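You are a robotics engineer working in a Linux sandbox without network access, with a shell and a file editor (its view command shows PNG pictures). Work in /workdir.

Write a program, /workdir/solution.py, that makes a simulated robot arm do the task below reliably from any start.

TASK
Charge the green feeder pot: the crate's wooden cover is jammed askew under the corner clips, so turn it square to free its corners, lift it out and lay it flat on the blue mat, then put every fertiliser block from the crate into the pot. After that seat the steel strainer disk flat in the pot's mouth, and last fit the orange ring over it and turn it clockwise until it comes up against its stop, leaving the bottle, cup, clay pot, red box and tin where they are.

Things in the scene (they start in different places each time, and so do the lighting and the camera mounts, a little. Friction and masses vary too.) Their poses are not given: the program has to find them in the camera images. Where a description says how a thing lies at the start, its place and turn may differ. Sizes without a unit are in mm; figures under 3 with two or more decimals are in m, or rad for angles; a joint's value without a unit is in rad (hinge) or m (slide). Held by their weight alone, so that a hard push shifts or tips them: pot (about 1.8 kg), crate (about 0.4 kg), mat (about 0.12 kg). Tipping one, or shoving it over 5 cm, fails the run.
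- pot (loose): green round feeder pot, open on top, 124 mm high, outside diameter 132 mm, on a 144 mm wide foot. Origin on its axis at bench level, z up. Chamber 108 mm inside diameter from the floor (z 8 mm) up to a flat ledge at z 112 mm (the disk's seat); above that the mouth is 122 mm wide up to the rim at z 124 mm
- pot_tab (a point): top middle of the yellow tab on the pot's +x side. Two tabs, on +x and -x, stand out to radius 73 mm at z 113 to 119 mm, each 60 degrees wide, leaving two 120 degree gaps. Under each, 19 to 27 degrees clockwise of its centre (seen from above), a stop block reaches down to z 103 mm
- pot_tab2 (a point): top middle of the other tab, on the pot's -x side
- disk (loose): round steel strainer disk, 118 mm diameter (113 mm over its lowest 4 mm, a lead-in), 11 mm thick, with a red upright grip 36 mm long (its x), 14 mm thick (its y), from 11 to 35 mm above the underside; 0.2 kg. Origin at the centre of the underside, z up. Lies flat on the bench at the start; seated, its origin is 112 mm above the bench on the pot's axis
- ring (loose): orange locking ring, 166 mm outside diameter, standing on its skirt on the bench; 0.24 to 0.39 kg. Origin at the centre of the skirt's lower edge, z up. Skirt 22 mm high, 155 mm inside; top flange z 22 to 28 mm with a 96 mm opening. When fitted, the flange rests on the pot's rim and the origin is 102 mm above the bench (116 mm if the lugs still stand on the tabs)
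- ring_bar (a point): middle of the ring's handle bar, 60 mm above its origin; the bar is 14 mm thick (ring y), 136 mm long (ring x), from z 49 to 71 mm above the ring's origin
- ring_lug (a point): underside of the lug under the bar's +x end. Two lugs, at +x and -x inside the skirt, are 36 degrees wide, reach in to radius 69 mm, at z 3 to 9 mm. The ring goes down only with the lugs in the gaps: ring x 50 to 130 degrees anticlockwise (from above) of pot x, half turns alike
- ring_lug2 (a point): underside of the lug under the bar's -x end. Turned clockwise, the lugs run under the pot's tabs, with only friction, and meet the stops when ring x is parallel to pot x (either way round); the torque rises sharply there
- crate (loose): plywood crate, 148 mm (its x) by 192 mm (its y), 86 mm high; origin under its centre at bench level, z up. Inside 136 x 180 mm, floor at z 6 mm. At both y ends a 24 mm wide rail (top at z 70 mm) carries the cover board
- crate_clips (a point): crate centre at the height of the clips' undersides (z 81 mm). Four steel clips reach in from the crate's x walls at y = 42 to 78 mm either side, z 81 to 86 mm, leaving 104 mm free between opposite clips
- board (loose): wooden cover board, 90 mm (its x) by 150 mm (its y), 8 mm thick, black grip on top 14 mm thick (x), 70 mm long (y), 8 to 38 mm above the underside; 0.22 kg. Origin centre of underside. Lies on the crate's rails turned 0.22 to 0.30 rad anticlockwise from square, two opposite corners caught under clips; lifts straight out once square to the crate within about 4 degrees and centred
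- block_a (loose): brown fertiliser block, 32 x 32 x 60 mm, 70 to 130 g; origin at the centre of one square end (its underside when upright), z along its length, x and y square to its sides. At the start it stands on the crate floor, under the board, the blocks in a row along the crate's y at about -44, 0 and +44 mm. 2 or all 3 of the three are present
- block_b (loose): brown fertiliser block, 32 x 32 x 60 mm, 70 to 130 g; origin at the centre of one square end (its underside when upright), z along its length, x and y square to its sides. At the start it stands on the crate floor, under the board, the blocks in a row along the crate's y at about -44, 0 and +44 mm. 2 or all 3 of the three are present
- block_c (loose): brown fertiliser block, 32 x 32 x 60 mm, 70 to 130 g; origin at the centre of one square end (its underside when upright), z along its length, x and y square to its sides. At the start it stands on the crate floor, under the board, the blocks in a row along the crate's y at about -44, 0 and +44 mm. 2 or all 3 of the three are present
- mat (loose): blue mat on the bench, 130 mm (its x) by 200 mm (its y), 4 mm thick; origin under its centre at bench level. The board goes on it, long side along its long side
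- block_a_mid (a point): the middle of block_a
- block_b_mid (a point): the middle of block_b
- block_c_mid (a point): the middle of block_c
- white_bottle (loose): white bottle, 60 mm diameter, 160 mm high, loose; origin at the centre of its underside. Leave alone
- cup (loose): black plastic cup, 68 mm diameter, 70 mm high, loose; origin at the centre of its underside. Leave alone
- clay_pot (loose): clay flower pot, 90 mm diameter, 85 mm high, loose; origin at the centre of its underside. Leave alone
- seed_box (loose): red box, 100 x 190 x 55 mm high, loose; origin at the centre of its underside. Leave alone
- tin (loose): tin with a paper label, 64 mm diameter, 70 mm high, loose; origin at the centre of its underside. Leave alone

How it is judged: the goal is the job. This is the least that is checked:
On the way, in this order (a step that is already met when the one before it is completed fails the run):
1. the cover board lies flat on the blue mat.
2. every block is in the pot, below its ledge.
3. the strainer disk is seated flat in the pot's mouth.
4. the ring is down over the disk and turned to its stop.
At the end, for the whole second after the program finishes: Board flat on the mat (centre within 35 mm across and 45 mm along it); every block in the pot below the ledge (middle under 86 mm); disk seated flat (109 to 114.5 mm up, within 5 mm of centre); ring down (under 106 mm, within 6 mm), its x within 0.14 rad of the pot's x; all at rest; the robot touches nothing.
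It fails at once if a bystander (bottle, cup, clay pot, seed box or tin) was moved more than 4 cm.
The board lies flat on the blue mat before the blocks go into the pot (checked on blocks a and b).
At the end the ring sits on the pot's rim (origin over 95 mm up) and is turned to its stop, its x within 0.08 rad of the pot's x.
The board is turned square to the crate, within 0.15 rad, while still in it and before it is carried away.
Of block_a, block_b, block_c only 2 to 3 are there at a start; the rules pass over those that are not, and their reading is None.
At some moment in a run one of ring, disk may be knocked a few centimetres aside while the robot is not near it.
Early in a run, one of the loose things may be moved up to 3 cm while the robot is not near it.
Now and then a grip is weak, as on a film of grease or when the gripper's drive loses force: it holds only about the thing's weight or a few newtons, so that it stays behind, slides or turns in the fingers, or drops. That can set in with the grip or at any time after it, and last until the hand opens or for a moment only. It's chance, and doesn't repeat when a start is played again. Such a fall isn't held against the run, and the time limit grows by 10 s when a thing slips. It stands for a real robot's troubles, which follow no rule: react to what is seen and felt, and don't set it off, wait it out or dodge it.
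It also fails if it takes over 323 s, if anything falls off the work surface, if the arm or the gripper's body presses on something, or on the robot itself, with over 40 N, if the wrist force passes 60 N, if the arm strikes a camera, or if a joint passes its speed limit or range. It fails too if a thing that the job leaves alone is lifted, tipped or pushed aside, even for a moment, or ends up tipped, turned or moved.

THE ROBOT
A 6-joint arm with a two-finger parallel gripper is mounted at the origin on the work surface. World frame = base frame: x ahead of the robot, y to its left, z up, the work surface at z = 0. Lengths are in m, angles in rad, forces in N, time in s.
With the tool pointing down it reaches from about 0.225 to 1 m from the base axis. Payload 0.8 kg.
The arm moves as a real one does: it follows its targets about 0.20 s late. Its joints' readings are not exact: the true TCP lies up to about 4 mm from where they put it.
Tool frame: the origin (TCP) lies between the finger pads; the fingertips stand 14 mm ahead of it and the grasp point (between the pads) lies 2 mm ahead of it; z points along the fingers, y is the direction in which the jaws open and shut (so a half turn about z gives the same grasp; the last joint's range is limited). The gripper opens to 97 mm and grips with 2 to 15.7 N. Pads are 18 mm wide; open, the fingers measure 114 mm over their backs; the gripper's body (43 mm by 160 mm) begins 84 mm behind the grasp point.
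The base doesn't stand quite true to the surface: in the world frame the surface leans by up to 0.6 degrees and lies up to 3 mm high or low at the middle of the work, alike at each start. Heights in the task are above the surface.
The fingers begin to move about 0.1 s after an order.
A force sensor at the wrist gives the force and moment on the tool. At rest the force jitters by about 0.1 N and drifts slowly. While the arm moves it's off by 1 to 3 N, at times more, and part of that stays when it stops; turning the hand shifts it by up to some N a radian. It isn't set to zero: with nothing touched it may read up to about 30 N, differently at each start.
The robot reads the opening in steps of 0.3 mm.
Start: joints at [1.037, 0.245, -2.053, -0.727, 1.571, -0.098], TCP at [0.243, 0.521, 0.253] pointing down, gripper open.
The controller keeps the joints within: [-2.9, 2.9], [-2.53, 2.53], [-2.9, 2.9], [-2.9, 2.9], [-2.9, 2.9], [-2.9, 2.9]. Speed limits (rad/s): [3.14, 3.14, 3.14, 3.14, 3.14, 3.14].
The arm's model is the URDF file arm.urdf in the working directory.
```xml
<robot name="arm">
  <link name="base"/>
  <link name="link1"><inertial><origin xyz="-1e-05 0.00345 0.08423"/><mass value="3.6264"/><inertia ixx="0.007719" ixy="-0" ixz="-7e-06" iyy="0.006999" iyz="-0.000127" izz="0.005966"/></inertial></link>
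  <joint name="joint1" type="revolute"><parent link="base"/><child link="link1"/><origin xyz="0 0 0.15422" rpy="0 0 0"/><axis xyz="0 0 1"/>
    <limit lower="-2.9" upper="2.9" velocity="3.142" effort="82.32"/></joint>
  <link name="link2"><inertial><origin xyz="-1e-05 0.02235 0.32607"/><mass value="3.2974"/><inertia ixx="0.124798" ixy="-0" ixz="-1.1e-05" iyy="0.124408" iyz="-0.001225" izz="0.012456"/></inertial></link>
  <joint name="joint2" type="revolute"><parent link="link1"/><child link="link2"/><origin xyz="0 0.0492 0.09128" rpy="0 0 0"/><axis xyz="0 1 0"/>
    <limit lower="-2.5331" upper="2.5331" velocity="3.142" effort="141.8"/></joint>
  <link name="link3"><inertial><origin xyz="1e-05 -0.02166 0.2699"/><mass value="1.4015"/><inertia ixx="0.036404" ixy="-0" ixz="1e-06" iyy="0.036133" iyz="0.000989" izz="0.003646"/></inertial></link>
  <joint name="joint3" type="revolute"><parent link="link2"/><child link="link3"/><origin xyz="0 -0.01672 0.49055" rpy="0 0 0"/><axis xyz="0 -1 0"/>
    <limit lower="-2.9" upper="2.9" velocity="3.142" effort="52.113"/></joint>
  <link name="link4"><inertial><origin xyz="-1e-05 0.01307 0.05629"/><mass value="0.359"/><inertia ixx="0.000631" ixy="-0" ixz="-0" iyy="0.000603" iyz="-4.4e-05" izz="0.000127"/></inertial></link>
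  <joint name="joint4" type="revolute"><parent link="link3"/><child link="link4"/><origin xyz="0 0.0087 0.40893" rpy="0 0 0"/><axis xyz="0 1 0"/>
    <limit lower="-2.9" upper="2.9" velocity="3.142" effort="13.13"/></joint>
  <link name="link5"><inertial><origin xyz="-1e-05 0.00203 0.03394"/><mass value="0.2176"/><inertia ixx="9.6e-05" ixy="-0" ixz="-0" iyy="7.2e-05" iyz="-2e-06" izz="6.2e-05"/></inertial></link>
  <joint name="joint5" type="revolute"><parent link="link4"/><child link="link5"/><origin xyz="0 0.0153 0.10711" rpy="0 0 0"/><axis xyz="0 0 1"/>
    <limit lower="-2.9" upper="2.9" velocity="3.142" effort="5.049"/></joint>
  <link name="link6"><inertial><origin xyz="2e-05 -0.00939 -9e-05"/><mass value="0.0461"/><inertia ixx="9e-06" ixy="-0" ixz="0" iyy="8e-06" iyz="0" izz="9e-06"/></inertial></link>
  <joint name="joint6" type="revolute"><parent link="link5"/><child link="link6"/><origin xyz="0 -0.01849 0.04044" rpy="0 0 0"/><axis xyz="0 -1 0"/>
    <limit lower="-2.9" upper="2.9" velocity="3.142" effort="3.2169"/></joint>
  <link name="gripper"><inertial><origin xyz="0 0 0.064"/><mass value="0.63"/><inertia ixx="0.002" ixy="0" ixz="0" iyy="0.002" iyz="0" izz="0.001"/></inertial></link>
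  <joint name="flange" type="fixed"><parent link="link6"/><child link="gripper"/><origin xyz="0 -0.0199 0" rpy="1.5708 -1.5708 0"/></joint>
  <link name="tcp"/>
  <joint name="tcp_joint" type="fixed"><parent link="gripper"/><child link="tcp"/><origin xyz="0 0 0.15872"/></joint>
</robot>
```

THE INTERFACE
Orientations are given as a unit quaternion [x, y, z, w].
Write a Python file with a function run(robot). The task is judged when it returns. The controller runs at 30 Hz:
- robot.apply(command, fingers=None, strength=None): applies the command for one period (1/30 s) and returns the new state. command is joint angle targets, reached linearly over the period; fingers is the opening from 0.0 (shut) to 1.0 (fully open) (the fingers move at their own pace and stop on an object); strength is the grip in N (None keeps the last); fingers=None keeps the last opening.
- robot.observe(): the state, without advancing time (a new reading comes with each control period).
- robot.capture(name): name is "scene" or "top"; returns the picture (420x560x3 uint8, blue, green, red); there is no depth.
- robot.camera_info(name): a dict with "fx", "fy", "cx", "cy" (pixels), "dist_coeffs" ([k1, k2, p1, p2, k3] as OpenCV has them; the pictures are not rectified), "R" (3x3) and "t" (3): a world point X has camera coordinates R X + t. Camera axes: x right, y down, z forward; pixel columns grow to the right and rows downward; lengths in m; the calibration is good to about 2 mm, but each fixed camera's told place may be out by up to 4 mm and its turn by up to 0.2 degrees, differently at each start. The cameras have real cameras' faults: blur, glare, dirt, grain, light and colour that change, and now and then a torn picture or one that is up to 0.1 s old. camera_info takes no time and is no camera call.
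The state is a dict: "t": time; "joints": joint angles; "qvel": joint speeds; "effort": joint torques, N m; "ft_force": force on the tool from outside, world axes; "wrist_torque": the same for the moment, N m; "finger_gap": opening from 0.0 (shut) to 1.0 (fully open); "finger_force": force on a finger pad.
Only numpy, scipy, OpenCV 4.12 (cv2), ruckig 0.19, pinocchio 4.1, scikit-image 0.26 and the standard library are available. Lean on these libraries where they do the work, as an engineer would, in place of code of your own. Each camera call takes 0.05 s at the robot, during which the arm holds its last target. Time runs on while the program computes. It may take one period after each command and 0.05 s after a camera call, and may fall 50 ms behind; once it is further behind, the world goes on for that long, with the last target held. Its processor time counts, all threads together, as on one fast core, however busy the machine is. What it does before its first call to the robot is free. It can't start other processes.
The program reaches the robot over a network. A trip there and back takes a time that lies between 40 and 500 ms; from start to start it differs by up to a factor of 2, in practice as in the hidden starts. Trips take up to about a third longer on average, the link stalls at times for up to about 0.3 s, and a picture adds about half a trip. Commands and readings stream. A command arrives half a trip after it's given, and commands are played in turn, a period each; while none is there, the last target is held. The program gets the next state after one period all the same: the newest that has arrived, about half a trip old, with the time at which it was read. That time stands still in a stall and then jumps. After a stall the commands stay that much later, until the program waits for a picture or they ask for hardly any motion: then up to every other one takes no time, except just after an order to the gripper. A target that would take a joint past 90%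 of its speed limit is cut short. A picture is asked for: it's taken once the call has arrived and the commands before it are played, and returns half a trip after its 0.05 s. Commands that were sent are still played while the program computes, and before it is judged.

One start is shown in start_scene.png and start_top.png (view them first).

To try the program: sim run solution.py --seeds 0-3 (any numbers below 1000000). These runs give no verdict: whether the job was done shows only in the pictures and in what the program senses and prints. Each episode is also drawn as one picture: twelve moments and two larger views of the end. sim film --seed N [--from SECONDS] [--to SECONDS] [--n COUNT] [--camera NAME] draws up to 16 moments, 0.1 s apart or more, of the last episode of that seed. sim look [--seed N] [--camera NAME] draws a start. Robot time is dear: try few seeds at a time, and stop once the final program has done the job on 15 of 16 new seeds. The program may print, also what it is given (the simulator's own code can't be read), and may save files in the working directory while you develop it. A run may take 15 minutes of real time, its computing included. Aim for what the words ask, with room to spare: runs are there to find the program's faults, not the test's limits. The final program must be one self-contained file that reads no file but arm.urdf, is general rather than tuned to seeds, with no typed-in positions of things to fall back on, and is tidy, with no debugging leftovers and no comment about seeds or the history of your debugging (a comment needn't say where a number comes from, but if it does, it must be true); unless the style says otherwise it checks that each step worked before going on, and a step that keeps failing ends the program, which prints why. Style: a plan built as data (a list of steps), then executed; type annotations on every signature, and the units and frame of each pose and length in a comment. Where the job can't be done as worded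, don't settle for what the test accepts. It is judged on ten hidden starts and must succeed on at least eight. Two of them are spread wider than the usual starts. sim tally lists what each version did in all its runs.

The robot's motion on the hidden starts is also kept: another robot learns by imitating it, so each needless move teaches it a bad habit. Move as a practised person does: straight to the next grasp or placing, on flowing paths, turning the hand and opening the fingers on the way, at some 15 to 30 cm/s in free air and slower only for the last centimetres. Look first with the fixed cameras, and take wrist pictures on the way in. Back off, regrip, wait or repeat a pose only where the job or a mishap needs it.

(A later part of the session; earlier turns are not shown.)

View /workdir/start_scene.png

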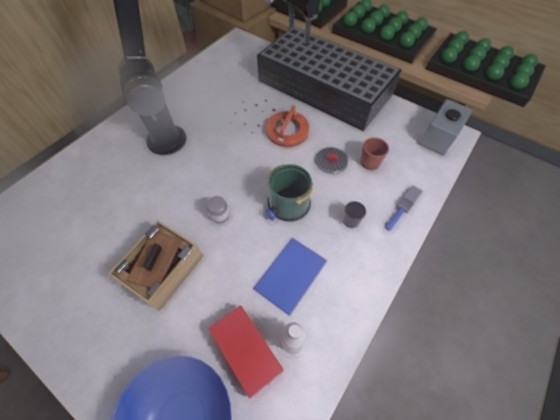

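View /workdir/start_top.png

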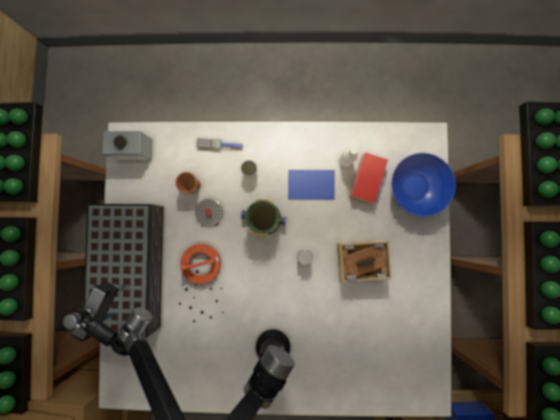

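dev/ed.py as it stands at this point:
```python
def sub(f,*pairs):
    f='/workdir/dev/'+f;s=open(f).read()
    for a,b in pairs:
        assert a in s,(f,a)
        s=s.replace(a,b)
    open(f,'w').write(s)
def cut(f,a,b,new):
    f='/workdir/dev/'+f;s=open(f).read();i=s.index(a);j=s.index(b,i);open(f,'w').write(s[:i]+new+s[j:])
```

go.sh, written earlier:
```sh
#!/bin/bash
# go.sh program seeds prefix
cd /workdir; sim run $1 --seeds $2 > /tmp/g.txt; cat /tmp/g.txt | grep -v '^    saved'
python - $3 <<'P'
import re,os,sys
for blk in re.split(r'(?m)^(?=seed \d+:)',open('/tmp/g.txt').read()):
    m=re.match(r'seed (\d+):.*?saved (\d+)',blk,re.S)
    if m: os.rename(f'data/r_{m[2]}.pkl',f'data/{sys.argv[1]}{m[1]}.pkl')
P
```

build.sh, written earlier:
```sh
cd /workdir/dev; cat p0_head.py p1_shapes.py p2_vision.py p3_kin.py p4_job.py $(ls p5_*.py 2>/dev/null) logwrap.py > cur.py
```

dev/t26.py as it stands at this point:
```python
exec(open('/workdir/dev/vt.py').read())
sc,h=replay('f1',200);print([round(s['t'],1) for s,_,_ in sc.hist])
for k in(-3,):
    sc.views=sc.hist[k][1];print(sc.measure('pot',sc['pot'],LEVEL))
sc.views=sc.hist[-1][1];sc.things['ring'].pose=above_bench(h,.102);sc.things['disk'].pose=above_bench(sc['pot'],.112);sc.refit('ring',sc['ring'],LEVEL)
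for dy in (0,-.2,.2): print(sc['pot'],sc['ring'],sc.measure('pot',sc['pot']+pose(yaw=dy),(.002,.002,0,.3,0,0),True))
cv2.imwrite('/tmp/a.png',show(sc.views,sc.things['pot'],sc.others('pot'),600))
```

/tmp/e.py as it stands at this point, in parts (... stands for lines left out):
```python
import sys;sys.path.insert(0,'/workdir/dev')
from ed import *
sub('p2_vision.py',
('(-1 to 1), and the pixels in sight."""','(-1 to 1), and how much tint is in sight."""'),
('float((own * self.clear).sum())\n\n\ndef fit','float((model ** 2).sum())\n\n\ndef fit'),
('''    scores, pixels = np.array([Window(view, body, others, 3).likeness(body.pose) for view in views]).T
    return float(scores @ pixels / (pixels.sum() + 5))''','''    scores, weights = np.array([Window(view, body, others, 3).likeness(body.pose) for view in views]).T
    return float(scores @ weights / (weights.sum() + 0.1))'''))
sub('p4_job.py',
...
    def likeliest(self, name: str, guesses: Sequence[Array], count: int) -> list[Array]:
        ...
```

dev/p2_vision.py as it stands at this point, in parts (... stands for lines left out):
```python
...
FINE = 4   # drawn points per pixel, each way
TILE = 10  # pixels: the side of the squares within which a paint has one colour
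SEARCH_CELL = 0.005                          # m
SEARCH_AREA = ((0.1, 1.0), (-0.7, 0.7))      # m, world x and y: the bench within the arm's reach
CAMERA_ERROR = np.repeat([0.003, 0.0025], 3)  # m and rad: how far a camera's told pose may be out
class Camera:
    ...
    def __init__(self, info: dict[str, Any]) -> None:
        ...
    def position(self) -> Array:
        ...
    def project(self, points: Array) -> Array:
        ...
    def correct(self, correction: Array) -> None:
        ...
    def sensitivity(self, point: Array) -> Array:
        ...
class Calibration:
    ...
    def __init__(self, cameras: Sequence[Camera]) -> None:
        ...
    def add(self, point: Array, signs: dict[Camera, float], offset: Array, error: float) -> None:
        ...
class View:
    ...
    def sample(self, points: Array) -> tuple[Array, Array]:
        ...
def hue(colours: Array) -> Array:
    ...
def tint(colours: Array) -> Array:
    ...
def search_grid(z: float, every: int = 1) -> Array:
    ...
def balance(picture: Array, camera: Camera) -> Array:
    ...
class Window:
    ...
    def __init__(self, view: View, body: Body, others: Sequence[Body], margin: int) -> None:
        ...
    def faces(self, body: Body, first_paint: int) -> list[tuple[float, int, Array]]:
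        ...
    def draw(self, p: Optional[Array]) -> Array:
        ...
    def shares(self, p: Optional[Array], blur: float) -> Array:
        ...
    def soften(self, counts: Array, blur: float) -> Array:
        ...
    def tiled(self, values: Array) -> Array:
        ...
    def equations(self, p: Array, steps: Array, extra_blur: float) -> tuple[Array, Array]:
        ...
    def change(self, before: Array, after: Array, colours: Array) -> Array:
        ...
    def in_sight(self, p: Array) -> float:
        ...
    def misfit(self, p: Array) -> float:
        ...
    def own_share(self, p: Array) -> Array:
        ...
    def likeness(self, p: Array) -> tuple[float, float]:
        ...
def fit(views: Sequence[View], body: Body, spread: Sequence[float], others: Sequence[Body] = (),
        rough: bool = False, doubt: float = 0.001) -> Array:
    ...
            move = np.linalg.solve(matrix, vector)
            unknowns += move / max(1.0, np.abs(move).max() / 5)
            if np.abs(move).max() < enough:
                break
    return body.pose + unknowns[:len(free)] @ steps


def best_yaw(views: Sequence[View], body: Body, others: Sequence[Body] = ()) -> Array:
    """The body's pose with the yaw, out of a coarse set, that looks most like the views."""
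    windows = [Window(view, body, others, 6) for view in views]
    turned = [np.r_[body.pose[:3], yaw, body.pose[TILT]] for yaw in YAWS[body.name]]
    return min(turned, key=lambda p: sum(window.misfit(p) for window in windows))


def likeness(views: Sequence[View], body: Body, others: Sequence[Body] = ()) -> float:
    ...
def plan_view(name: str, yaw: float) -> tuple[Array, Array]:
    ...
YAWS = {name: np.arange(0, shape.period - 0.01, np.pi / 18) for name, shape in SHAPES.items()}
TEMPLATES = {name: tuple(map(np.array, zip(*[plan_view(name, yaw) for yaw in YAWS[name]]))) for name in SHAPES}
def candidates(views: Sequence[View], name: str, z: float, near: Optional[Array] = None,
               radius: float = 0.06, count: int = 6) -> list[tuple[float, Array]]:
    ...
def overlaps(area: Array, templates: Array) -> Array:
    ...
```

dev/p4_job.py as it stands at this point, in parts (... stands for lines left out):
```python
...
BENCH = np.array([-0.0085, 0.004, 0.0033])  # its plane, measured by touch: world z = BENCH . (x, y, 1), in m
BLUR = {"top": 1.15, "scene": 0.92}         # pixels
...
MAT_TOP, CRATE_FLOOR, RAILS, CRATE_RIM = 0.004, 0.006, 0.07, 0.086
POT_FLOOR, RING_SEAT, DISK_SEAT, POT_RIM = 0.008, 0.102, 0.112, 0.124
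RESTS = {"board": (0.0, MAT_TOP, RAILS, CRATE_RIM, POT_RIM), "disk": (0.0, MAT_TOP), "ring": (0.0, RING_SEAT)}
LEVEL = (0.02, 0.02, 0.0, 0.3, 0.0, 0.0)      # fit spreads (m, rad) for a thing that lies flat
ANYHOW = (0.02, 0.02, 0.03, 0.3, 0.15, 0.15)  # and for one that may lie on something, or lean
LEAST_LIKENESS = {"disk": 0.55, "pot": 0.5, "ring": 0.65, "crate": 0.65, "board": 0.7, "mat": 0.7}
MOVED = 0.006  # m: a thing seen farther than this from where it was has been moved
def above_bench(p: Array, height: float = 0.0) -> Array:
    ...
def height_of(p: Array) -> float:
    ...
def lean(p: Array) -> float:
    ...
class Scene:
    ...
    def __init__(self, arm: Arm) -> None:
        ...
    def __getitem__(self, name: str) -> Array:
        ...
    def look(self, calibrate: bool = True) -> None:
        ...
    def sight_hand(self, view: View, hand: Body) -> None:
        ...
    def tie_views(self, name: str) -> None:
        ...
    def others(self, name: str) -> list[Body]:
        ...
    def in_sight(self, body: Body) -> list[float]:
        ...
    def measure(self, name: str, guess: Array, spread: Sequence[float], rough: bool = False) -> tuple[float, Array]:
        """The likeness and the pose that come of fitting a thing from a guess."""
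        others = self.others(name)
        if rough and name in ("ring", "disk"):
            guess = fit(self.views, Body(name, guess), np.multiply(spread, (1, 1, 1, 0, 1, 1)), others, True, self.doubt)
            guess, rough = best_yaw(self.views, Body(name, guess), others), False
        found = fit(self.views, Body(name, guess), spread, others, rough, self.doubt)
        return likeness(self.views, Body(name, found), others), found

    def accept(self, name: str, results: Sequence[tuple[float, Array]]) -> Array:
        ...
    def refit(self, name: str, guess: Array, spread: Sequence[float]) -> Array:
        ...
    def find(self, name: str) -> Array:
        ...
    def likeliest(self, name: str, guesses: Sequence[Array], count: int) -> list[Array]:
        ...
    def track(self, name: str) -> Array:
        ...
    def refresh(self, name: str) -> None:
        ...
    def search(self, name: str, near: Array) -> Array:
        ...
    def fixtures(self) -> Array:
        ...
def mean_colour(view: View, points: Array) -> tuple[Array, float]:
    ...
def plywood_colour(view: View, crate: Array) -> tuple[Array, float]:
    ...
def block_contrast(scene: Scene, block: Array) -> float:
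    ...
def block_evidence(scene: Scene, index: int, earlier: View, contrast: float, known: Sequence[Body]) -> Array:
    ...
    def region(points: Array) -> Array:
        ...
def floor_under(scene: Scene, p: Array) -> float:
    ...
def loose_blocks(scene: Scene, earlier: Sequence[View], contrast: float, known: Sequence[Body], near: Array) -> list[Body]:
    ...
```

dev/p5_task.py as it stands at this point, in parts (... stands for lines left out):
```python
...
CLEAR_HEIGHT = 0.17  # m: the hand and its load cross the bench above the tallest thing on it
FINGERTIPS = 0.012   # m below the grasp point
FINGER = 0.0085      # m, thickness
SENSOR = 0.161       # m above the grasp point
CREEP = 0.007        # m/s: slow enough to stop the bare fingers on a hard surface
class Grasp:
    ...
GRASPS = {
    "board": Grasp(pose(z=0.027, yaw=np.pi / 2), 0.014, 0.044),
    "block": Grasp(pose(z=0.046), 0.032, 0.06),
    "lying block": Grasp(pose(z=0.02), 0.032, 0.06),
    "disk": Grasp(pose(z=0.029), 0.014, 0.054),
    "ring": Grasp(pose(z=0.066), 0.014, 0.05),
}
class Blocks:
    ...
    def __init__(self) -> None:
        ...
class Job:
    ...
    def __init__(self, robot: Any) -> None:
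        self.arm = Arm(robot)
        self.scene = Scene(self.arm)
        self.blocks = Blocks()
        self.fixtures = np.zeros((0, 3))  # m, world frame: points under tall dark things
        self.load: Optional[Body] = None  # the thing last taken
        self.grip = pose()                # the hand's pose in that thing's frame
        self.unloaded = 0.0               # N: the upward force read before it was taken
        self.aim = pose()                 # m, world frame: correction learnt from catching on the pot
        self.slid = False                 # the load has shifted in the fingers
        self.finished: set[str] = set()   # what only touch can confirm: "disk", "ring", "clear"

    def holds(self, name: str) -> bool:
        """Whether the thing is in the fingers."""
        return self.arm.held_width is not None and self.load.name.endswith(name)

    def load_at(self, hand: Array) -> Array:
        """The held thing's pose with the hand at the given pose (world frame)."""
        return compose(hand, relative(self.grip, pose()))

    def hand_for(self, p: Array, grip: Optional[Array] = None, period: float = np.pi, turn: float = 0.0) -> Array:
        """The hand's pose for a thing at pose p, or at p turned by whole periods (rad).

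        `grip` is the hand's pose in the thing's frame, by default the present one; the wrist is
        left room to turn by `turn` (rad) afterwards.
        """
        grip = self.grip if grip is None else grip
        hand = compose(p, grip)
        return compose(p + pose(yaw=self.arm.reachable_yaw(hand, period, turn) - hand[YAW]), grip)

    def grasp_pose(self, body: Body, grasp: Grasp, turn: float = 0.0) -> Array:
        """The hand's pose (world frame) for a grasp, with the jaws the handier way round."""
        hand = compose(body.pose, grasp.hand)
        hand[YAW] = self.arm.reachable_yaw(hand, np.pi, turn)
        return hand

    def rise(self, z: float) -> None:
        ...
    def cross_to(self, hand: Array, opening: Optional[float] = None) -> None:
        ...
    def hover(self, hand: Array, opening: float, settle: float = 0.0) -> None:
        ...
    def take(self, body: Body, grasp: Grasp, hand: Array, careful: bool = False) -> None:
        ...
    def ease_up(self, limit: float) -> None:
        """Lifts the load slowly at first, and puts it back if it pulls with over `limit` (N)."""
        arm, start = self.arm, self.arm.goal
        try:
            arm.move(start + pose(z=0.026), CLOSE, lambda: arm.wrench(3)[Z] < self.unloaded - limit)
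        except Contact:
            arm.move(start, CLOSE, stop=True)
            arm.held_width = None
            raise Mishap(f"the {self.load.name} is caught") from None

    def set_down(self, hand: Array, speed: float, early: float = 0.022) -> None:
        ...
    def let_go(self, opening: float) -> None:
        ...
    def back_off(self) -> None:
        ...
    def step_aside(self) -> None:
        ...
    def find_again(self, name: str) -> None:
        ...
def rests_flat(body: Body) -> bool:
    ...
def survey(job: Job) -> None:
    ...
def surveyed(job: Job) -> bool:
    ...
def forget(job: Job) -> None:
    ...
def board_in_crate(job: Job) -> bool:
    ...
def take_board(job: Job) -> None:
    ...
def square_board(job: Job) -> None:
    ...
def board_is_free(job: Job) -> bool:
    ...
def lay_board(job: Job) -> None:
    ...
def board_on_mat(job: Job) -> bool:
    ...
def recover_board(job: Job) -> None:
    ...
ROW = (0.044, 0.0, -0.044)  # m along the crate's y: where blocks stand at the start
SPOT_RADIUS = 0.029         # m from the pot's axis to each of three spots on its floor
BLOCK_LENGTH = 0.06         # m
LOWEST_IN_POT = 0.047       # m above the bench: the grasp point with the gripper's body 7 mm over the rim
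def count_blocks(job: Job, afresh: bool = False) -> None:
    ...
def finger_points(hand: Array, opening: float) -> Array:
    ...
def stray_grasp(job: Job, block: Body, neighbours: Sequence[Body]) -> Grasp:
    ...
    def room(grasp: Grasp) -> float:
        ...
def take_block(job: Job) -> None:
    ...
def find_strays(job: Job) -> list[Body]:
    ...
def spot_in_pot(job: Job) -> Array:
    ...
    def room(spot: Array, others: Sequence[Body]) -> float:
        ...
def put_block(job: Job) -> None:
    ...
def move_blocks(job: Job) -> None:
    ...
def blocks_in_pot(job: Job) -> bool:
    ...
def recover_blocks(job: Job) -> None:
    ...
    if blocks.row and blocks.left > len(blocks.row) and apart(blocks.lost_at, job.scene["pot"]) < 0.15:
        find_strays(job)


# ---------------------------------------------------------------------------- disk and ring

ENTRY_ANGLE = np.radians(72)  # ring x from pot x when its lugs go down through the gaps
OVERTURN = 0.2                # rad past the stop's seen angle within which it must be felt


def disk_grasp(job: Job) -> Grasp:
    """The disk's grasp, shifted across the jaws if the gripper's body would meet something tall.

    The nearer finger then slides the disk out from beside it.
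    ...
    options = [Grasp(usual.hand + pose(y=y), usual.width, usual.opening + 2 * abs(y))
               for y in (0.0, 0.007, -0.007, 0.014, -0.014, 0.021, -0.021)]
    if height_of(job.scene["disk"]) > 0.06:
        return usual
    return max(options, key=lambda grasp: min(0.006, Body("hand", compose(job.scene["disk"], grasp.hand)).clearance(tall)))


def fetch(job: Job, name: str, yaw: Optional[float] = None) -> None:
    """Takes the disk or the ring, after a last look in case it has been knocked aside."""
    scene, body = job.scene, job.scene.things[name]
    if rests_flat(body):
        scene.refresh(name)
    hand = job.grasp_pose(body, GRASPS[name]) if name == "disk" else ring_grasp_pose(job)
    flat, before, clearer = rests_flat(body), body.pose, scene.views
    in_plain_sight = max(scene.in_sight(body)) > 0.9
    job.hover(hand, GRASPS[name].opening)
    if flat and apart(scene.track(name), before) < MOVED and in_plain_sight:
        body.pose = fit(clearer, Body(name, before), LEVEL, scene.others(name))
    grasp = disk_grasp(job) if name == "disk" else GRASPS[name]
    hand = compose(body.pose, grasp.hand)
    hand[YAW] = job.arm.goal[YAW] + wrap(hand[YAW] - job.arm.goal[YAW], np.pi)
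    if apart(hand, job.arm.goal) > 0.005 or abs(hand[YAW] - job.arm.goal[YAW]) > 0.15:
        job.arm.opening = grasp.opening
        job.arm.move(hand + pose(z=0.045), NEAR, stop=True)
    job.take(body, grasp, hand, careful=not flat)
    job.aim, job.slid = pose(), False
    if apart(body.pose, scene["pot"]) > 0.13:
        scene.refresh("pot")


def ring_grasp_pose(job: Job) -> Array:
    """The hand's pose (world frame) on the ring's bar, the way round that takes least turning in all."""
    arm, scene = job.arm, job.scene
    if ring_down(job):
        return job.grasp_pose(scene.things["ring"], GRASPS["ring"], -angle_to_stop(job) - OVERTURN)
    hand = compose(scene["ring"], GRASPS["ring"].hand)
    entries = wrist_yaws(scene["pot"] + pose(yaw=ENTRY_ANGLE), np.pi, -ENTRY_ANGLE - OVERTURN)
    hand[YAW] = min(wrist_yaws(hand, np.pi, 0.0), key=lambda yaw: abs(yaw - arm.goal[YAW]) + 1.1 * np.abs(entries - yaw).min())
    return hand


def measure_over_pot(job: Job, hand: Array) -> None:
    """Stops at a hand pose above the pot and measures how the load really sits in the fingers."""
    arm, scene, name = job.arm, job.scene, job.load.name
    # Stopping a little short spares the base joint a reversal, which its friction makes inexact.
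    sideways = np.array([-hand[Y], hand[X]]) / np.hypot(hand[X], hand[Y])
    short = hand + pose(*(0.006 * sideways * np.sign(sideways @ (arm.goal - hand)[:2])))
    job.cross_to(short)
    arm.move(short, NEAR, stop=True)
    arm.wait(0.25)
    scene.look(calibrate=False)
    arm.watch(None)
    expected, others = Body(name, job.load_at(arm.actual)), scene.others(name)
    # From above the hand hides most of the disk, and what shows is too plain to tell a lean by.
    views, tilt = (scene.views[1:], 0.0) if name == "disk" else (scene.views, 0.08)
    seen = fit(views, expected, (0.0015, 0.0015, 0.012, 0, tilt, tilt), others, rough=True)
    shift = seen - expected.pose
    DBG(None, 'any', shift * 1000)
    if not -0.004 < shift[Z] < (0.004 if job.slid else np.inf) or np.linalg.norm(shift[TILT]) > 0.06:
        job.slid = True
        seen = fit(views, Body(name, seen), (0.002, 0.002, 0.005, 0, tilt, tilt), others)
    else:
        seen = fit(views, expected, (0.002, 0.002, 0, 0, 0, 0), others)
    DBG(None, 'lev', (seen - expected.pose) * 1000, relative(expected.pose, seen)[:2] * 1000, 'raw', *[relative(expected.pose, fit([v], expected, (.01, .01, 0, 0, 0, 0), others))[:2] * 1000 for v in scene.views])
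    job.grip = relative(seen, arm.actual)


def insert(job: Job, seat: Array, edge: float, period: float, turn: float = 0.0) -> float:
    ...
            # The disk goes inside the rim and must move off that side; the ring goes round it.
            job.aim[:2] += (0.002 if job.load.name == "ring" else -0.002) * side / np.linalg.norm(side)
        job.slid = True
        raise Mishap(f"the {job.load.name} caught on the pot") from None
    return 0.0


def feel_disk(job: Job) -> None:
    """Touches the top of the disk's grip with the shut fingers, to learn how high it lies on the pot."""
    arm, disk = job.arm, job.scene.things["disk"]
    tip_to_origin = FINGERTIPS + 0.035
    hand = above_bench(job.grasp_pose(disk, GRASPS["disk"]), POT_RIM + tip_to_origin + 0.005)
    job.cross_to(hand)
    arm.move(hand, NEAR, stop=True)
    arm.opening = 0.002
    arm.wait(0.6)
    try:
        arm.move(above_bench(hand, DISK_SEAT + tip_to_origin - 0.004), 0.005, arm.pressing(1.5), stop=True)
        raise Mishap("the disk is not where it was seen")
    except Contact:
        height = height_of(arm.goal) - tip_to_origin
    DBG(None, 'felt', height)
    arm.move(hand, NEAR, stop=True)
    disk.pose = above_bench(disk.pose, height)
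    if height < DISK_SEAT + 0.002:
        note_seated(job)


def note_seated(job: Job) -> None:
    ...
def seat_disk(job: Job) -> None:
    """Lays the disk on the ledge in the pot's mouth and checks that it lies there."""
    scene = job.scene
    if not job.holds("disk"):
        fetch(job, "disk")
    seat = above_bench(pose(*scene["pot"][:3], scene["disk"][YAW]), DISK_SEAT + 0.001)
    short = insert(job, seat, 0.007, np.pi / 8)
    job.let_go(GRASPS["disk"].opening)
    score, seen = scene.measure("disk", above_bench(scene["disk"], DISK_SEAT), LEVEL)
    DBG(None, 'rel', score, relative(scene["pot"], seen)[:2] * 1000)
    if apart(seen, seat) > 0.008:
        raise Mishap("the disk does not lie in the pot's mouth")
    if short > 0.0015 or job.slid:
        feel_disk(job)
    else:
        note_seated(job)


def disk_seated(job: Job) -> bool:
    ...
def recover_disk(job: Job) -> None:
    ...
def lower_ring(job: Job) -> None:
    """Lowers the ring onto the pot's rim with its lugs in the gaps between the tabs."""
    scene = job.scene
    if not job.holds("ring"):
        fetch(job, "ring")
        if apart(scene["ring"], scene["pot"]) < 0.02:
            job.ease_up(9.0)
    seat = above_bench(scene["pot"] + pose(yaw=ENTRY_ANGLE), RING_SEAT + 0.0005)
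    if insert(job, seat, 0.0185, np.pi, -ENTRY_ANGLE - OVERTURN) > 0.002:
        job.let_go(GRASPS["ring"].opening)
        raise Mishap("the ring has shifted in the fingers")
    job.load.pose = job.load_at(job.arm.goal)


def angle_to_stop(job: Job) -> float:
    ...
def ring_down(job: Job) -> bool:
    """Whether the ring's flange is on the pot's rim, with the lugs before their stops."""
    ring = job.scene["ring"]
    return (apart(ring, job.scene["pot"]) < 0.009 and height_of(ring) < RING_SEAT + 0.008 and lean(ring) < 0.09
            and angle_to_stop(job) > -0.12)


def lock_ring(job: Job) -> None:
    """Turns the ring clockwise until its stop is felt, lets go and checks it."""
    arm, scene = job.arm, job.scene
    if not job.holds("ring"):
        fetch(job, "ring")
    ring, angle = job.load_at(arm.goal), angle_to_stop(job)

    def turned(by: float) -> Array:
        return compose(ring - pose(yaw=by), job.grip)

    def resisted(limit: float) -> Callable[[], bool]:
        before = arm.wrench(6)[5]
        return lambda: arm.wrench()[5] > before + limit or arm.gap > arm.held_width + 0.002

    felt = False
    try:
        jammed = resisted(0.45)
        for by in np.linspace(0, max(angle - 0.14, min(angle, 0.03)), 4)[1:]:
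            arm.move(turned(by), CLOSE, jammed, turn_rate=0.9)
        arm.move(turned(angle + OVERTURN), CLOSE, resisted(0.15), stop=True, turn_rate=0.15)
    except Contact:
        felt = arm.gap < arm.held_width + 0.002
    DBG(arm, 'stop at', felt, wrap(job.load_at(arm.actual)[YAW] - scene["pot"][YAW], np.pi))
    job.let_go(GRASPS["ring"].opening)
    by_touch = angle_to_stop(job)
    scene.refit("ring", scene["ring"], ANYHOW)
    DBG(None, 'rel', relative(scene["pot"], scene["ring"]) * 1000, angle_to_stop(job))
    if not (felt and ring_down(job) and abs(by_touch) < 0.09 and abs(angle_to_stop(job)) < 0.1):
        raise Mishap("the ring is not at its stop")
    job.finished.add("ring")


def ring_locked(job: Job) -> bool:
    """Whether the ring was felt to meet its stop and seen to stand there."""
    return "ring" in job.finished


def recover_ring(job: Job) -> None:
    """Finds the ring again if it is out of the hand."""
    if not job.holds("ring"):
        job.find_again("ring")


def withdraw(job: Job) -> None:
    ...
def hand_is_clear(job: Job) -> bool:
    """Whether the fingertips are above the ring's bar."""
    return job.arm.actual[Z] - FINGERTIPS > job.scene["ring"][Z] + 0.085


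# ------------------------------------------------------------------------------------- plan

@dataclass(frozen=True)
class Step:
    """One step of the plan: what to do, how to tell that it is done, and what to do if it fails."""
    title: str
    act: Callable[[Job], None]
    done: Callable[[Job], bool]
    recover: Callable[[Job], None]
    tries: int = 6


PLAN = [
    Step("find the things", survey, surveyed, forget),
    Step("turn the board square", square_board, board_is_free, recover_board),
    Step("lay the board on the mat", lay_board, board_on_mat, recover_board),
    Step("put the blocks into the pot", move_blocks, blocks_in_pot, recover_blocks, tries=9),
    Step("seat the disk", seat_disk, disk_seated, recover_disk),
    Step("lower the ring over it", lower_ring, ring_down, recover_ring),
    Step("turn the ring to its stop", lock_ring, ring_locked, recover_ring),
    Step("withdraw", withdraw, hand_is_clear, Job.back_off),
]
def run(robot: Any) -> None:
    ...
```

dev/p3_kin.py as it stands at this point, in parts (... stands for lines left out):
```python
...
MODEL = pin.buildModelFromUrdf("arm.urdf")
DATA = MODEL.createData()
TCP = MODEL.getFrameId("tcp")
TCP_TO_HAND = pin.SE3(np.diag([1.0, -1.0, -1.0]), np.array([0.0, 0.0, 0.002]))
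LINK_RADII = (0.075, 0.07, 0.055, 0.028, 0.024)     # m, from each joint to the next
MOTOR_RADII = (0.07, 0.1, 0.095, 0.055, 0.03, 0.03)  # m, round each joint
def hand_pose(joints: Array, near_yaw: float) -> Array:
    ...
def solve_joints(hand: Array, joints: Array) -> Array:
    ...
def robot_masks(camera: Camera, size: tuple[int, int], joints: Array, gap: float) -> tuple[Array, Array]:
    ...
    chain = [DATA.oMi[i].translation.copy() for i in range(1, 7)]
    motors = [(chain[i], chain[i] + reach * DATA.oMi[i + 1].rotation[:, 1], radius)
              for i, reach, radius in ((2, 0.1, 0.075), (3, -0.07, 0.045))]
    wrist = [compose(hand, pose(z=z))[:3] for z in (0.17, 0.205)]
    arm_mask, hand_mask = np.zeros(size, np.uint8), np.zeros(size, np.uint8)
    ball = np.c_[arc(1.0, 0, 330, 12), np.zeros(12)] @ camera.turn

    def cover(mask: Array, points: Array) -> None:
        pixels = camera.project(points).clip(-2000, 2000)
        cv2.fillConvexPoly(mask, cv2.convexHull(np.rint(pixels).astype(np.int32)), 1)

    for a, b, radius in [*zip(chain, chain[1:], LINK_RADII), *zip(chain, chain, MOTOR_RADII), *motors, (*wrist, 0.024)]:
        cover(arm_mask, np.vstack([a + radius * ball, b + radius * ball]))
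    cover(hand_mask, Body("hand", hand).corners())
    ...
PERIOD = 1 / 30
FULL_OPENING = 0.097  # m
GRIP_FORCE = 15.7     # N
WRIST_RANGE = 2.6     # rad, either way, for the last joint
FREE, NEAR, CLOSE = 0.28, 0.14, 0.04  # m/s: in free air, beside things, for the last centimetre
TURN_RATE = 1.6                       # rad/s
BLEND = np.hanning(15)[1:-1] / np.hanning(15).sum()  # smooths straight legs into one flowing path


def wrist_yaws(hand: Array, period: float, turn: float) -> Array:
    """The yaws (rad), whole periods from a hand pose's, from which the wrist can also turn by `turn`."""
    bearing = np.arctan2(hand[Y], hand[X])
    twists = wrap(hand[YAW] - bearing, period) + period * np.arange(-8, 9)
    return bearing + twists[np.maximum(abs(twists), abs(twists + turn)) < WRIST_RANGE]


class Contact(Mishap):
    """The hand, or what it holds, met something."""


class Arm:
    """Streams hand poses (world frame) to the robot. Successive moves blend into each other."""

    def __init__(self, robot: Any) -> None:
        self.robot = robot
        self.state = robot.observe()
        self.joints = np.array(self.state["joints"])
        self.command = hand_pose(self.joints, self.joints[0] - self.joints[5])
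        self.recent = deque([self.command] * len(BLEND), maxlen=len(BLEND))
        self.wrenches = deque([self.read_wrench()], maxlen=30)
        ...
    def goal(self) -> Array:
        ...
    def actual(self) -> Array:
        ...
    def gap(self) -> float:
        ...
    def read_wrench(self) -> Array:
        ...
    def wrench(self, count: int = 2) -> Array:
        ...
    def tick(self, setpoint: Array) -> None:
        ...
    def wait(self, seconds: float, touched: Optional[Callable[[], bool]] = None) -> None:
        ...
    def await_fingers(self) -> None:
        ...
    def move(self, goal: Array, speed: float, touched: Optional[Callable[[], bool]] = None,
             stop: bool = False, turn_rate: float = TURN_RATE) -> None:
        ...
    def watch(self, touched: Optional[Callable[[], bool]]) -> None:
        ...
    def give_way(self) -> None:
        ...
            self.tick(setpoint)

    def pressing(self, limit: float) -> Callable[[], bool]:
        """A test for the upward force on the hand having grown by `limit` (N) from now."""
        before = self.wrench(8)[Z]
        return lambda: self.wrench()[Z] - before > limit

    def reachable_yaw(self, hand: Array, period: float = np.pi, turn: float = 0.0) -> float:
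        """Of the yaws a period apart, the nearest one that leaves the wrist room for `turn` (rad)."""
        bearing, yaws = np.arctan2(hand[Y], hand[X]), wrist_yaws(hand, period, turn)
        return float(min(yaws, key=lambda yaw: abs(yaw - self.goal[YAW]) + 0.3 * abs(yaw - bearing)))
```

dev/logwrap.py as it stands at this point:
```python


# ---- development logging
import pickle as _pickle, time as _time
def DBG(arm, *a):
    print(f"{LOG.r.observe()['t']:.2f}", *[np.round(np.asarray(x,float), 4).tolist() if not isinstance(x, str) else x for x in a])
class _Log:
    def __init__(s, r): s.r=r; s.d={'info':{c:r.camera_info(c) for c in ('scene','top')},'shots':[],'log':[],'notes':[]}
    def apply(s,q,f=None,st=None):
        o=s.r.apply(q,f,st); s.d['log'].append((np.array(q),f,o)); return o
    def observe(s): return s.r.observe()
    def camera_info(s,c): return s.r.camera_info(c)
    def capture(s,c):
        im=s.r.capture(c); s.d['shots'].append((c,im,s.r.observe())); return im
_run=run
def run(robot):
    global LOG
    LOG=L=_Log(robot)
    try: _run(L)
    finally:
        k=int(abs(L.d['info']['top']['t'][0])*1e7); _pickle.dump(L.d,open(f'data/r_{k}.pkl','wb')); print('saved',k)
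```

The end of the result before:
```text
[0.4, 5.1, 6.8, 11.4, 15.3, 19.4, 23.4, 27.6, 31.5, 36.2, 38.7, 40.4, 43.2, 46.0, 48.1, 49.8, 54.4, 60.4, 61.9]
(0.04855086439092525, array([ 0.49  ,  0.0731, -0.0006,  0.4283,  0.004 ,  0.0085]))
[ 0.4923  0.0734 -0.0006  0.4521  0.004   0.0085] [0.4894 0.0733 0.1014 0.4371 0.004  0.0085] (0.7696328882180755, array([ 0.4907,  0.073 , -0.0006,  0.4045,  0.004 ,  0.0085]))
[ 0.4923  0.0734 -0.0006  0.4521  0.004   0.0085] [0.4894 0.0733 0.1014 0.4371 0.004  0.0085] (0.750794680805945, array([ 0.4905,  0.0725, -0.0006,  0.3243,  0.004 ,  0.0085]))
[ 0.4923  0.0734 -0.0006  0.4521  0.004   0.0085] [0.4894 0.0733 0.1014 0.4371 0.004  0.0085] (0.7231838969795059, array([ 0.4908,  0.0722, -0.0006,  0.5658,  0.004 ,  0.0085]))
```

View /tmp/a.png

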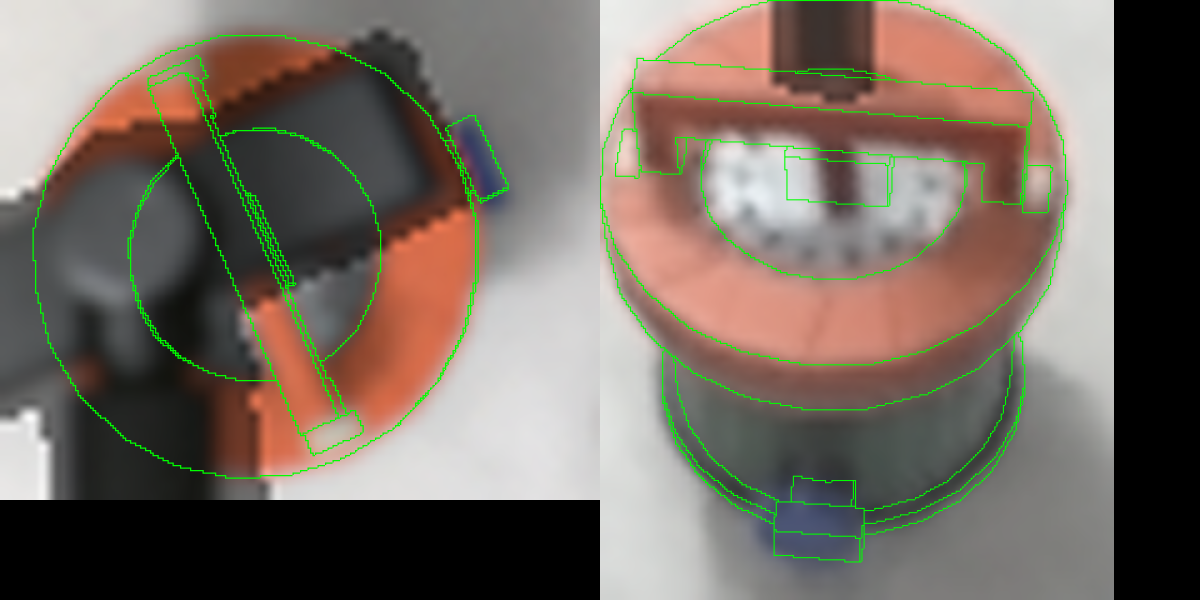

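```bash
cd /workdir; cat > /tmp/e.py <<'E'
import sys;sys.path.insert(0,'/workdir/dev')
from ed import *
sub('p2_vision.py',
('''def best_yaw(views: Sequence[View], body: Body, others: Sequence[Body] = ()) -> Array:
    """The body's pose with the yaw, out of a coarse set, that looks most like the views."""''','''def best_yaw(views: Sequence[View], body: Body, yaws: Array, others: Sequence[Body]) -> Array:
    """The body's pose with the one of the yaws (rad) that looks most like the views."""'''),
('for yaw in YAWS[body.name]]\n    return min','for yaw in yaws]\n    return min'))
sub('p4_job.py',('best_yaw(self.views, Body(name, guess), others)','best_yaw(self.views, Body(name, guess), YAWS[name], others)'))
f='p5_task.py'
sub(f,('''        self.slid = False                 # the load has shifted in the fingers
        self.finished: set[str] = set()   # what only touch can confirm: "disk", "ring", "clear"''','''        self.catches = 0                  # how often the load has caught on the pot
        self.finished: set[str] = set()   # "disk" and "ring", once touch has confirmed them'''),
('job.aim, job.slid = pose(), False','job.aim, job.catches = pose(), 0'),
(', yaw: Optional[float] = None) -> None:\n    """Takes the disk',') -> None:\n    """Takes the disk'),
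('pose(z=0.026), CLOSE','pose(z=0.034), CLOSE'),
('OVERTURN = 0.2 ','OVERTURN = 0.1 '),
("rad past the stop's seen angle within which it must be felt","rad: how far past the stop's seen angle the ring is turned at most"),
('''    seat = above_bench(pose(*scene["pot"][:3], scene["disk"][YAW]), DISK_SEAT + 0.001)
    short = insert(job, seat, 0.007, np.pi / 8)
''','''    # Only its place along the pads is in doubt, and that is best seen with them across the line of sight.
    sight = scene["pot"][:3] - scene.cameras["scene"].position
    seat = above_bench(pose(*scene["pot"][:3], np.arctan2(sight[X], -sight[Y])), DISK_SEAT + 0.001)
    short = insert(job, seat, 0.007)
'''),
('if short > 0.0015 or job.slid:','if short > 0.0015:'),
('RING_SEAT + 0.0005)','RING_SEAT + 0.001)'),
('0.0185, np.pi, -ENTRY','0.018, -ENTRY'),
('"the ring has shifted in the fingers"','"the ring did not go all the way down"'),
('''    """Whether the ring's flange is on the pot's rim, with the lugs before their stops."""''','''    """Whether the ring's flange is on the pot's rim."""'''),
('''    return (apart(ring, job.scene["pot"]) < 0.009 and height_of(ring) < RING_SEAT + 0.008 and lean(ring) < 0.09
            and angle_to_stop(job) > -0.12)''','''    return apart(ring, job.scene["pot"]) < 0.009 and height_of(ring) < RING_SEAT + 0.008 and lean(ring) < 0.09'''),
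('disk_seated, recover_disk)','disk_seated, recover_disk, tries=12)'),
('ring_down, recover_ring)','ring_down, recover_ring, tries=10)'),
('period: float = np.pi, turn: float = 0.0) -> Array:\n        """The hand\'s pose for a thing','XX'),
)
cut(f,'    def hand_for(','    def grasp_pose','''    def hand_for(self, p: Array, turn: float = 0.0) -> Array:
        """The hand's pose (world frame) that puts the held thing at pose p, either way round.

        The wrist is left room to turn by `turn` (rad) afterwards.
        """
        hand = compose(p, self.grip)
        return compose(p + pose(yaw=self.arm.reachable_yaw(hand, turn) - hand[YAW]), self.grip)

''')
sub(f,('reachable_yaw(hand, np.pi, turn)','reachable_yaw(hand, turn)'),('wrist_yaws(scene["pot"] + pose(yaw=ENTRY_ANGLE), np.pi,','wrist_yaws(scene["pot"] + pose(yaw=ENTRY_ANGLE),'),('wrist_yaws(hand, np.pi, 0.0)','wrist_yaws(hand, 0.0)'))
sub('p3_kin.py',('def wrist_yaws(hand: Array, period: float, turn: float)','def wrist_yaws(hand: Array, turn: float)'),('whole periods from','half turns from'),
('wrap(hand[YAW] - bearing, period) + period * np.arange(-8, 9)','wrap(hand[YAW] - bearing, np.pi) + np.pi * np.arange(-1, 2)'),
('hand: Array, period: float = np.pi, turn: float = 0.0','hand: Array, turn: float = 0.0'),('Of the yaws a period apart','Of the yaws half a turn apart'),('wrist_yaws(hand, period, turn)','wrist_yaws(hand, turn)'))
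cut(f,'    expected, others = Body(name, job.load_at','def feel_disk','''    expected = Body(name, job.load_at(arm.actual))
    views = scene.views[1:] if name == "disk" else scene.views  # from above, the hand hides most of the disk
    seen = fit(views, expected, (0.004, 0.004, 0, 0, 0, 0), scene.others(name), rough=True, doubt=0.0003)
    DBG(None, 'lev', relative(expected.pose, seen)[:2] * 1000, 'raw', *[relative(expected.pose, fit([v], expected, (.01, .01, 0, 0, 0, 0), scene.others(name)))[:2] * 1000 for v in scene.views])
    job.grip[X] -= relative(expected.pose, seen)[X]


def insert(job: Job, seat: Array, edge: float, turn: float = 0.0) -> float:
    """Lowers the held thing to the pose `seat`; returns how much higher (m) it came to a stand.

    It could catch on the pot from `edge` (m) above the seat. If it does, the moment tells on which
    side, and the next try is aimed to clear that. One that keeps stopping short may have slid
    down in the fingers, and is left standing where it is.
    """
    arm = job.arm
    if job.catches == 0:
        measure_over_pot(job, job.hand_for(seat, turn) + pose(z=edge + 0.033))
    else:
        arm.move(arm.goal + pose(z=0.012), 0.02)
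    hand = job.hand_for(seat + job.aim, turn)
    arm.move(hand + pose(z=edge + 0.012), 0.06, stop=job.catches > 0)
    arm.wait(0.3 * (job.catches > 0))
    free, touched = arm.wrench(8), arm.pressing(1.6)
    try:
        arm.move(hand + pose(z=edge + 0.003), 0.025, touched)
        arm.move(hand + pose(z=edge - 0.004), 0.009, touched)
        arm.move(hand, 0.025, touched, stop=True)
        arm.wait(0.2, touched)
    except Contact:
        short = arm.goal[Z] - hand[Z]
        arm.wait(0.2)
        force, moment = np.split(arm.wrench(8) - free, 2)
        depth = SENSOR + job.grip[Z]
        side = np.array([-moment[Y] - depth * force[X], moment[X] - depth * force[Y]])  # lever arm times force
        DBG(arm, 'contact', short, force, moment, side / force[Z])
        if short < min(edge - 0.002, 0.009) or job.catches == 3:
            return short
        if np.linalg.norm(side) > 0.012 * abs(force[Z]):
            # The disk goes inside the rim and must move off that side; the ring goes round it.
            job.aim[:2] += (0.003 if job.load.name == "ring" else -0.0025) * side / np.linalg.norm(side)
        job.catches += 1
        raise Mishap(f"the {job.load.name} caught on the pot") from None
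    return 0.0


''')
cut(f,'def lock_ring','def ring_locked','''def sight_pot_yaw(job: Job) -> None:
    """Measures the pot's yaw by its taps, in case the ring has carried it round."""
    scene, pot = job.scene, job.scene.things["pot"]
    pot.pose = best_yaw(scene.views, pot, pot.pose[YAW] + np.arange(-0.3, 0.11, 0.02), scene.others("pot"))


def lock_ring(job: Job) -> None:
    """Turns the ring clockwise until its stop is felt or the pot comes along, lets go and checks it."""
    arm, scene = job.arm, job.scene
    if not job.holds("ring"):
        fetch(job, "ring")
    ring, angle = job.load_at(arm.goal), max(angle_to_stop(job), 0.0)

    def turned(by: float) -> Array:
        return compose(ring - pose(yaw=by), job.grip)

    def resisted(limit: float) -> Callable[[], bool]:
        before = arm.wrench(6)[5]
        return lambda: arm.wrench()[5] > before + limit or arm.gap > arm.held_width + 0.002

    felt = False
    try:
        jammed = resisted(0.45)
        for by in np.linspace(0, max(angle - 0.12, min(angle, 0.03)), 4)[1:]:
            arm.move(turned(by), CLOSE, jammed, turn_rate=0.9)
        stopped = resisted(0.12)
        arm.move(turned(angle + OVERTURN), CLOSE, stopped, stop=True, turn_rate=0.15)
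        arm.wait(0.3, stopped)
    except Contact:
        felt = arm.gap < arm.held_width + 0.002
    DBG(arm, 'stop at', felt, wrap(job.load_at(arm.actual)[YAW] - scene["pot"][YAW], np.pi))
    job.let_go(GRASPS["ring"].opening)
    by_touch = angle_to_stop(job)
    scene.refit("ring", scene["ring"], ANYHOW)
    DBG(None, 'scan', best_yaw(scene.views, scene.things["pot"], scene["pot"][YAW] + np.arange(-0.3, 0.11, 0.02), scene.others("pot"))[YAW] - scene["pot"][YAW])
    if not felt:
        sight_pot_yaw(job)
    DBG(None, 'rel', relative(scene["pot"], scene["ring"]) * 1000, angle_to_stop(job))
    if not (ring_down(job) and by_touch < (0.045 if felt else -OVERTURN / 2) and abs(angle_to_stop(job)) < 0.08):
        raise Mishap("the ring is not at its stop")
    job.finished.add("ring")


''')
sub(f,('''        job.find_again("ring")
''','''        job.find_again("ring")
        if ring_down(job) and angle_to_stop(job) < 0:
            sight_pot_yaw(job)
'''))
sub('logwrap.py',("s.d['shots'].append((c,im,s.r.observe()))","s.d['shots'].extend([(c,im,s.r.observe())]*(len(s.d['shots'])<80))"))
E
python /tmp/e.py; cat >> dev/t26.py <<'E'
for k in(-1,-2):
    sc.views=sc.hist[k][1];print(best_yaw(sc.views,sc.things['pot'],sc['pot'][3]+np.arange(-.3,.11,.02),sc.others('pot')))
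E
python dev/t26.py | tail -2; sh dev/build.sh; dev/go.sh dev/cur.py 9-12 f | grep -v -E '^ *[0-9.]+ (crate|mat|hand|pot|took|hues|board) '
```

```text
[ 0.4923  0.0734 -0.0006  0.3921  0.004   0.0085]
[ 0.4923  0.0734 -0.0006  0.3921  0.004   0.0085]
seed 9: ran (72.07 s, 3.63 s of it while the program computed)
  peaks (forces smoothed over 0.04 s; joint_speed as a share of its limit): {'wrist_N': 6.2, 'joint_speed': 0.49}
  printed:
    0.93 ring 0.8884 [0.4484, 0.2954, 0.0006, 0.4002, 0.004, 0.0085]
    1.07 disk 0.8463 [0.6702, 0.2503, -0.0014, 1.7286, 0.004, 0.0085]
    16.1 s, put the blocks into the pot: the grip is weak
    37.66 disk 0.8364 [0.6677, 0.2496, -0.0014, 1.6911, 0.004, 0.0085]
    40.30 disk 0.1833 [0.7334, 0.3653, -0.0014, 3.0393, 0.004, 0.0085]
    40.1 s, seat the disk: cannot see the disk
    45.67 disk 0.8396 [0.616, 0.2935, -0.0008, 1.7355, 0.004, 0.0085]
    45.67 disk 0.8408 [0.6164, 0.2936, -0.0008, 1.7399, 0.004, 0.0085]
    45.78 disk 0.8414 [0.6165, 0.2937, -0.0008, 1.7488, 0.004, 0.0085]
    48.61 disk 0.8402 [0.6164, 0.2943, -0.0008, 1.755, 0.004, 0.0085]
    53.23 lev [2.201, -3.0535] raw [2.8064, -0.2406] [2.1092, -3.2629]
    56.07 rel 0.6142 [0.1301, -1.4557]
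    56.22 ring 0.8226 [0.4478, 0.2946, 0.0006, 0.4235, 0.004, 0.0085]
    58.84 ring 0.9095 [0.4472, 0.2952, 0.0006, 0.3468, 0.004, 0.0085]
    63.44 lev [0.6462, 0.7771] raw [1.1115, 2.8889] [0.2194, 0.1046]
    68.82 stop at 1.0 -0.006
    69.52 ring 0.9061 [0.6105, 0.0729, 0.1028, 0.2891, -0.009, 0.0112]
    69.58 scan 0.0
    69.58 rel [-0.7334, 0.2971, 104.4176, 13.9043, -11.7396, 6.1437] 0.014
    Done: the pot is charged and locked.
seed 10: ran (62.92 s, 2.01 s of it while the program computed)
  peaks (forces smoothed over 0.04 s; joint_speed as a share of its limit): {'wrist_N': 7.3, 'joint_speed': 0.53}
  printed:
    0.83 ring 0.965 [0.3804, 0.3209, 0.0014, 0.3947, 0.004, 0.0085]
    0.91 disk 0.914 [0.5742, 0.3029, -0.0003, 2.6642, 0.004, 0.0085]
    9.5 s, lay the board on the mat: it slipped out of the fingers
    35.47 disk 0.9195 [0.5736, 0.3, -0.0003, 2.5913, 0.004, 0.0085]
    38.45 disk 0.8605 [0.574, 0.2974, -0.0003, 2.5438, 0.004, 0.0085]
    43.06 lev [5.1642, 1.7532] raw [4.6456, 1.5391] [5.2664, 1.7212]
    45.95 rel 0.6637 [-0.8063, 0.7578]
    46.08 ring 0.9662 [0.4224, 0.3104, 0.0014, 0.451, 0.004, 0.0085]
    48.61 ring 0.9595 [0.4228, 0.3099, 0.001, 0.4465, 0.004, 0.0085]
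    53.44 lev [-2.6281, 0.8848] raw [-2.9431, 1.6962] [-2.2333, 0.8459]
    59.56 stop at 0.0 -0.0977
    60.29 ring 0.9653 [0.5478, 0.0141, 0.1024, -0.4557, 0.013, -0.0049]
    60.38 scan -0.08
    60.44 rel [-1.0079, 0.8137, 103.6867, -3163.6828, -13.831, 8.386] -0.0222
    Done: the pot is charged and locked.
seed 11: ran (57.42 s, 1.72 s of it while the program computed)
  peaks (forces smoothed over 0.04 s; joint_speed as a share of its limit): {'wrist_N': 8.42, 'joint_speed': 0.47}
  printed:
    0.87 ring 0.9662 [0.4006, 0.3582, 0.0013, 0.7488, 0.004, 0.0085]
    0.98 disk 0.9631 [0.6078, 0.2975, -0.0007, 2.6083, 0.004, 0.0085]
    29.67 disk 0.9008 [0.662, 0.3098, -0.0007, 2.5001, 0.004, 0.0085]
    32.77 disk 0.9088 [0.6605, 0.3112, -0.0011, 2.5975, 0.004, 0.0085]
    37.69 lev [2.2415, -0.6893] raw [3.9095, 0.4577] [1.9268, -0.7979]
    40.62 rel 0.6689 [0.6036, 1.7877]
    40.62 ring 0.9653 [0.4015, 0.3592, 0.0013, 0.7463, 0.004, 0.0085]
    43.28 ring 0.9698 [0.4019, 0.3599, 0.0013, 0.7612, 0.004, 0.0085]
    48.48 lev [0.8819, -0.8708] raw [-0.069, 0.3625] [1.1332, -0.9879]
    53.94 stop at 1.0 -0.0126
    54.87 ring 0.9627 [0.4785, -0.0153, 0.0995, -0.5269, 0.0065, 0.0225]
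    54.92 scan -0.02
    54.92 rel [-0.1694, -0.2187, 100.3491, -3190.8545, 4.2098, -13.6215] -0.0492
    Done: the pot is charged and locked.
seed 12: ran (87.28 s, 3.88 s of it while the program computed)
  peaks (forces smoothed over 0.04 s; joint_speed as a share of its limit): {'wrist_N': 7.01, 'joint_speed': 0.69}
  printed:
    1.01 ring 0.9818 [0.5375, 0.2741, -0.0001, 0.4624, 0.004, 0.0085]
    1.12 disk 0.9457 [0.3475, 0.3184, 0.0016, 2.0081, 0.004, 0.0085]
    38.21 disk 0.9441 [0.347, 0.3181, 0.0016, 1.9826, 0.004, 0.0085]
    41.48 disk 0.931 [0.3482, 0.3142, 0.0016, 1.9395, 0.004, 0.0085]
    46.46 lev [-1.7794, 1.8159] raw [-2.1133, -3.4283] [-1.7128, 1.8419]
    49.38 rel 0.7575 [-0.2144, -0.2335]
    49.62 ring 0.9775 [0.6027, 0.2826, -0.0001, 0.457, 0.004, 0.0085]
    52.68 ring 0.9736 [0.6027, 0.2813, -0.0007, 0.4338, 0.004, 0.0085]
    57.57 lev [-0.4304, -0.5973] raw [-0.2025, -0.3407] [-0.6275, -0.7319]
    61.90 stop at 1.0 0.2836
    62.67 ring 0.978 [0.4769, -0.0489, 0.1006, -0.0904, 0.0233, 0.0089]
    62.69 scan 0.0
    62.69 rel [0.0361, 0.7182, 101.5728, -2897.9, -18.0656, -6.7217] 0.2436
    62.6 s, turn the ring to its stop: the ring is not at its stop
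    68.04 ring 0.9789 [0.4771, -0.0486, 0.101, 3.0383, 0.0292, 0.0146]
    68.04 ring 0.9799 [0.4772, -0.0496, 0.1011, 3.0372, 0.004, 0.0085]
    68.09 ring 0.9798 [0.4771, -0.0496, 0.1011, 3.038, 0.004, 0.0085]
    70.35 ring 0.9794 [0.4772, -0.0494, 0.1011, 3.0313, 0.004, 0.0085]
    72.92 stop at 1.0 0.1002
    73.65 ring 0.9802 [0.4769, -0.0503, 0.1001, 2.8818, 0.0063, 0.0152]
    73.71 scan 0.0
    73.71 rel [-0.4807, 1.9824, 101.0449, 74.2493, 0.0368, -7.0623] 0.0743
    73.6 s, turn the ring to its stop: the ring is not at its stop
    75.06 ring 0.9794 [0.4769, -0.0504, 0.1001, 2.8819, 0.0063, 0.0152]
    76.12 ring 0.9792 [0.477, -0.0504, 0.1001, 2.882, 0.0063, 0.0152]
    78.48 stop at 1.0 0.0526
    79.26 ring 0.9794 [0.4771, -0.0509, 0.1002, 2.8483, 0.0118, 0.0136]
    79.33 scan 0.0
    79.33 rel [-0.8203, 2.5077, 101.1225, 40.792, -5.6925, -7.3964] 0.0408
    79.2 s, turn the ring to its stop: the ring is not at its stop
    80.75 ring 0.9794 [0.4771, -0.0509, 0.1002, 2.8485, 0.0118, 0.0136]
    81.83 ring 0.9791 [0.4771, -0.0509, 0.1002, 2.8475, 0.0118, 0.0136]
    83.98 stop at 1.0 0.0294
    84.70 ring 0.9783 [0.4767, -0.051, 0.0996, 2.8291, 0.026, 0.0166]
    84.80 scan 0.0
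    84.80 rel [-0.544, 2.7409, 100.5359, 21.6022, -18.1105, -14.8815] 0.0215
    Done: the pot is charged and locked.
seed 9 drawn, picture: /workdir/pics/film_69_9.png
seed 10 drawn, picture: /workdir/pics/film_69_10.png
seed 11 drawn, picture: /workdir/pics/film_69_11.png
seed 12 drawn, picture: /workdir/pics/film_69_12.png
4 run
```

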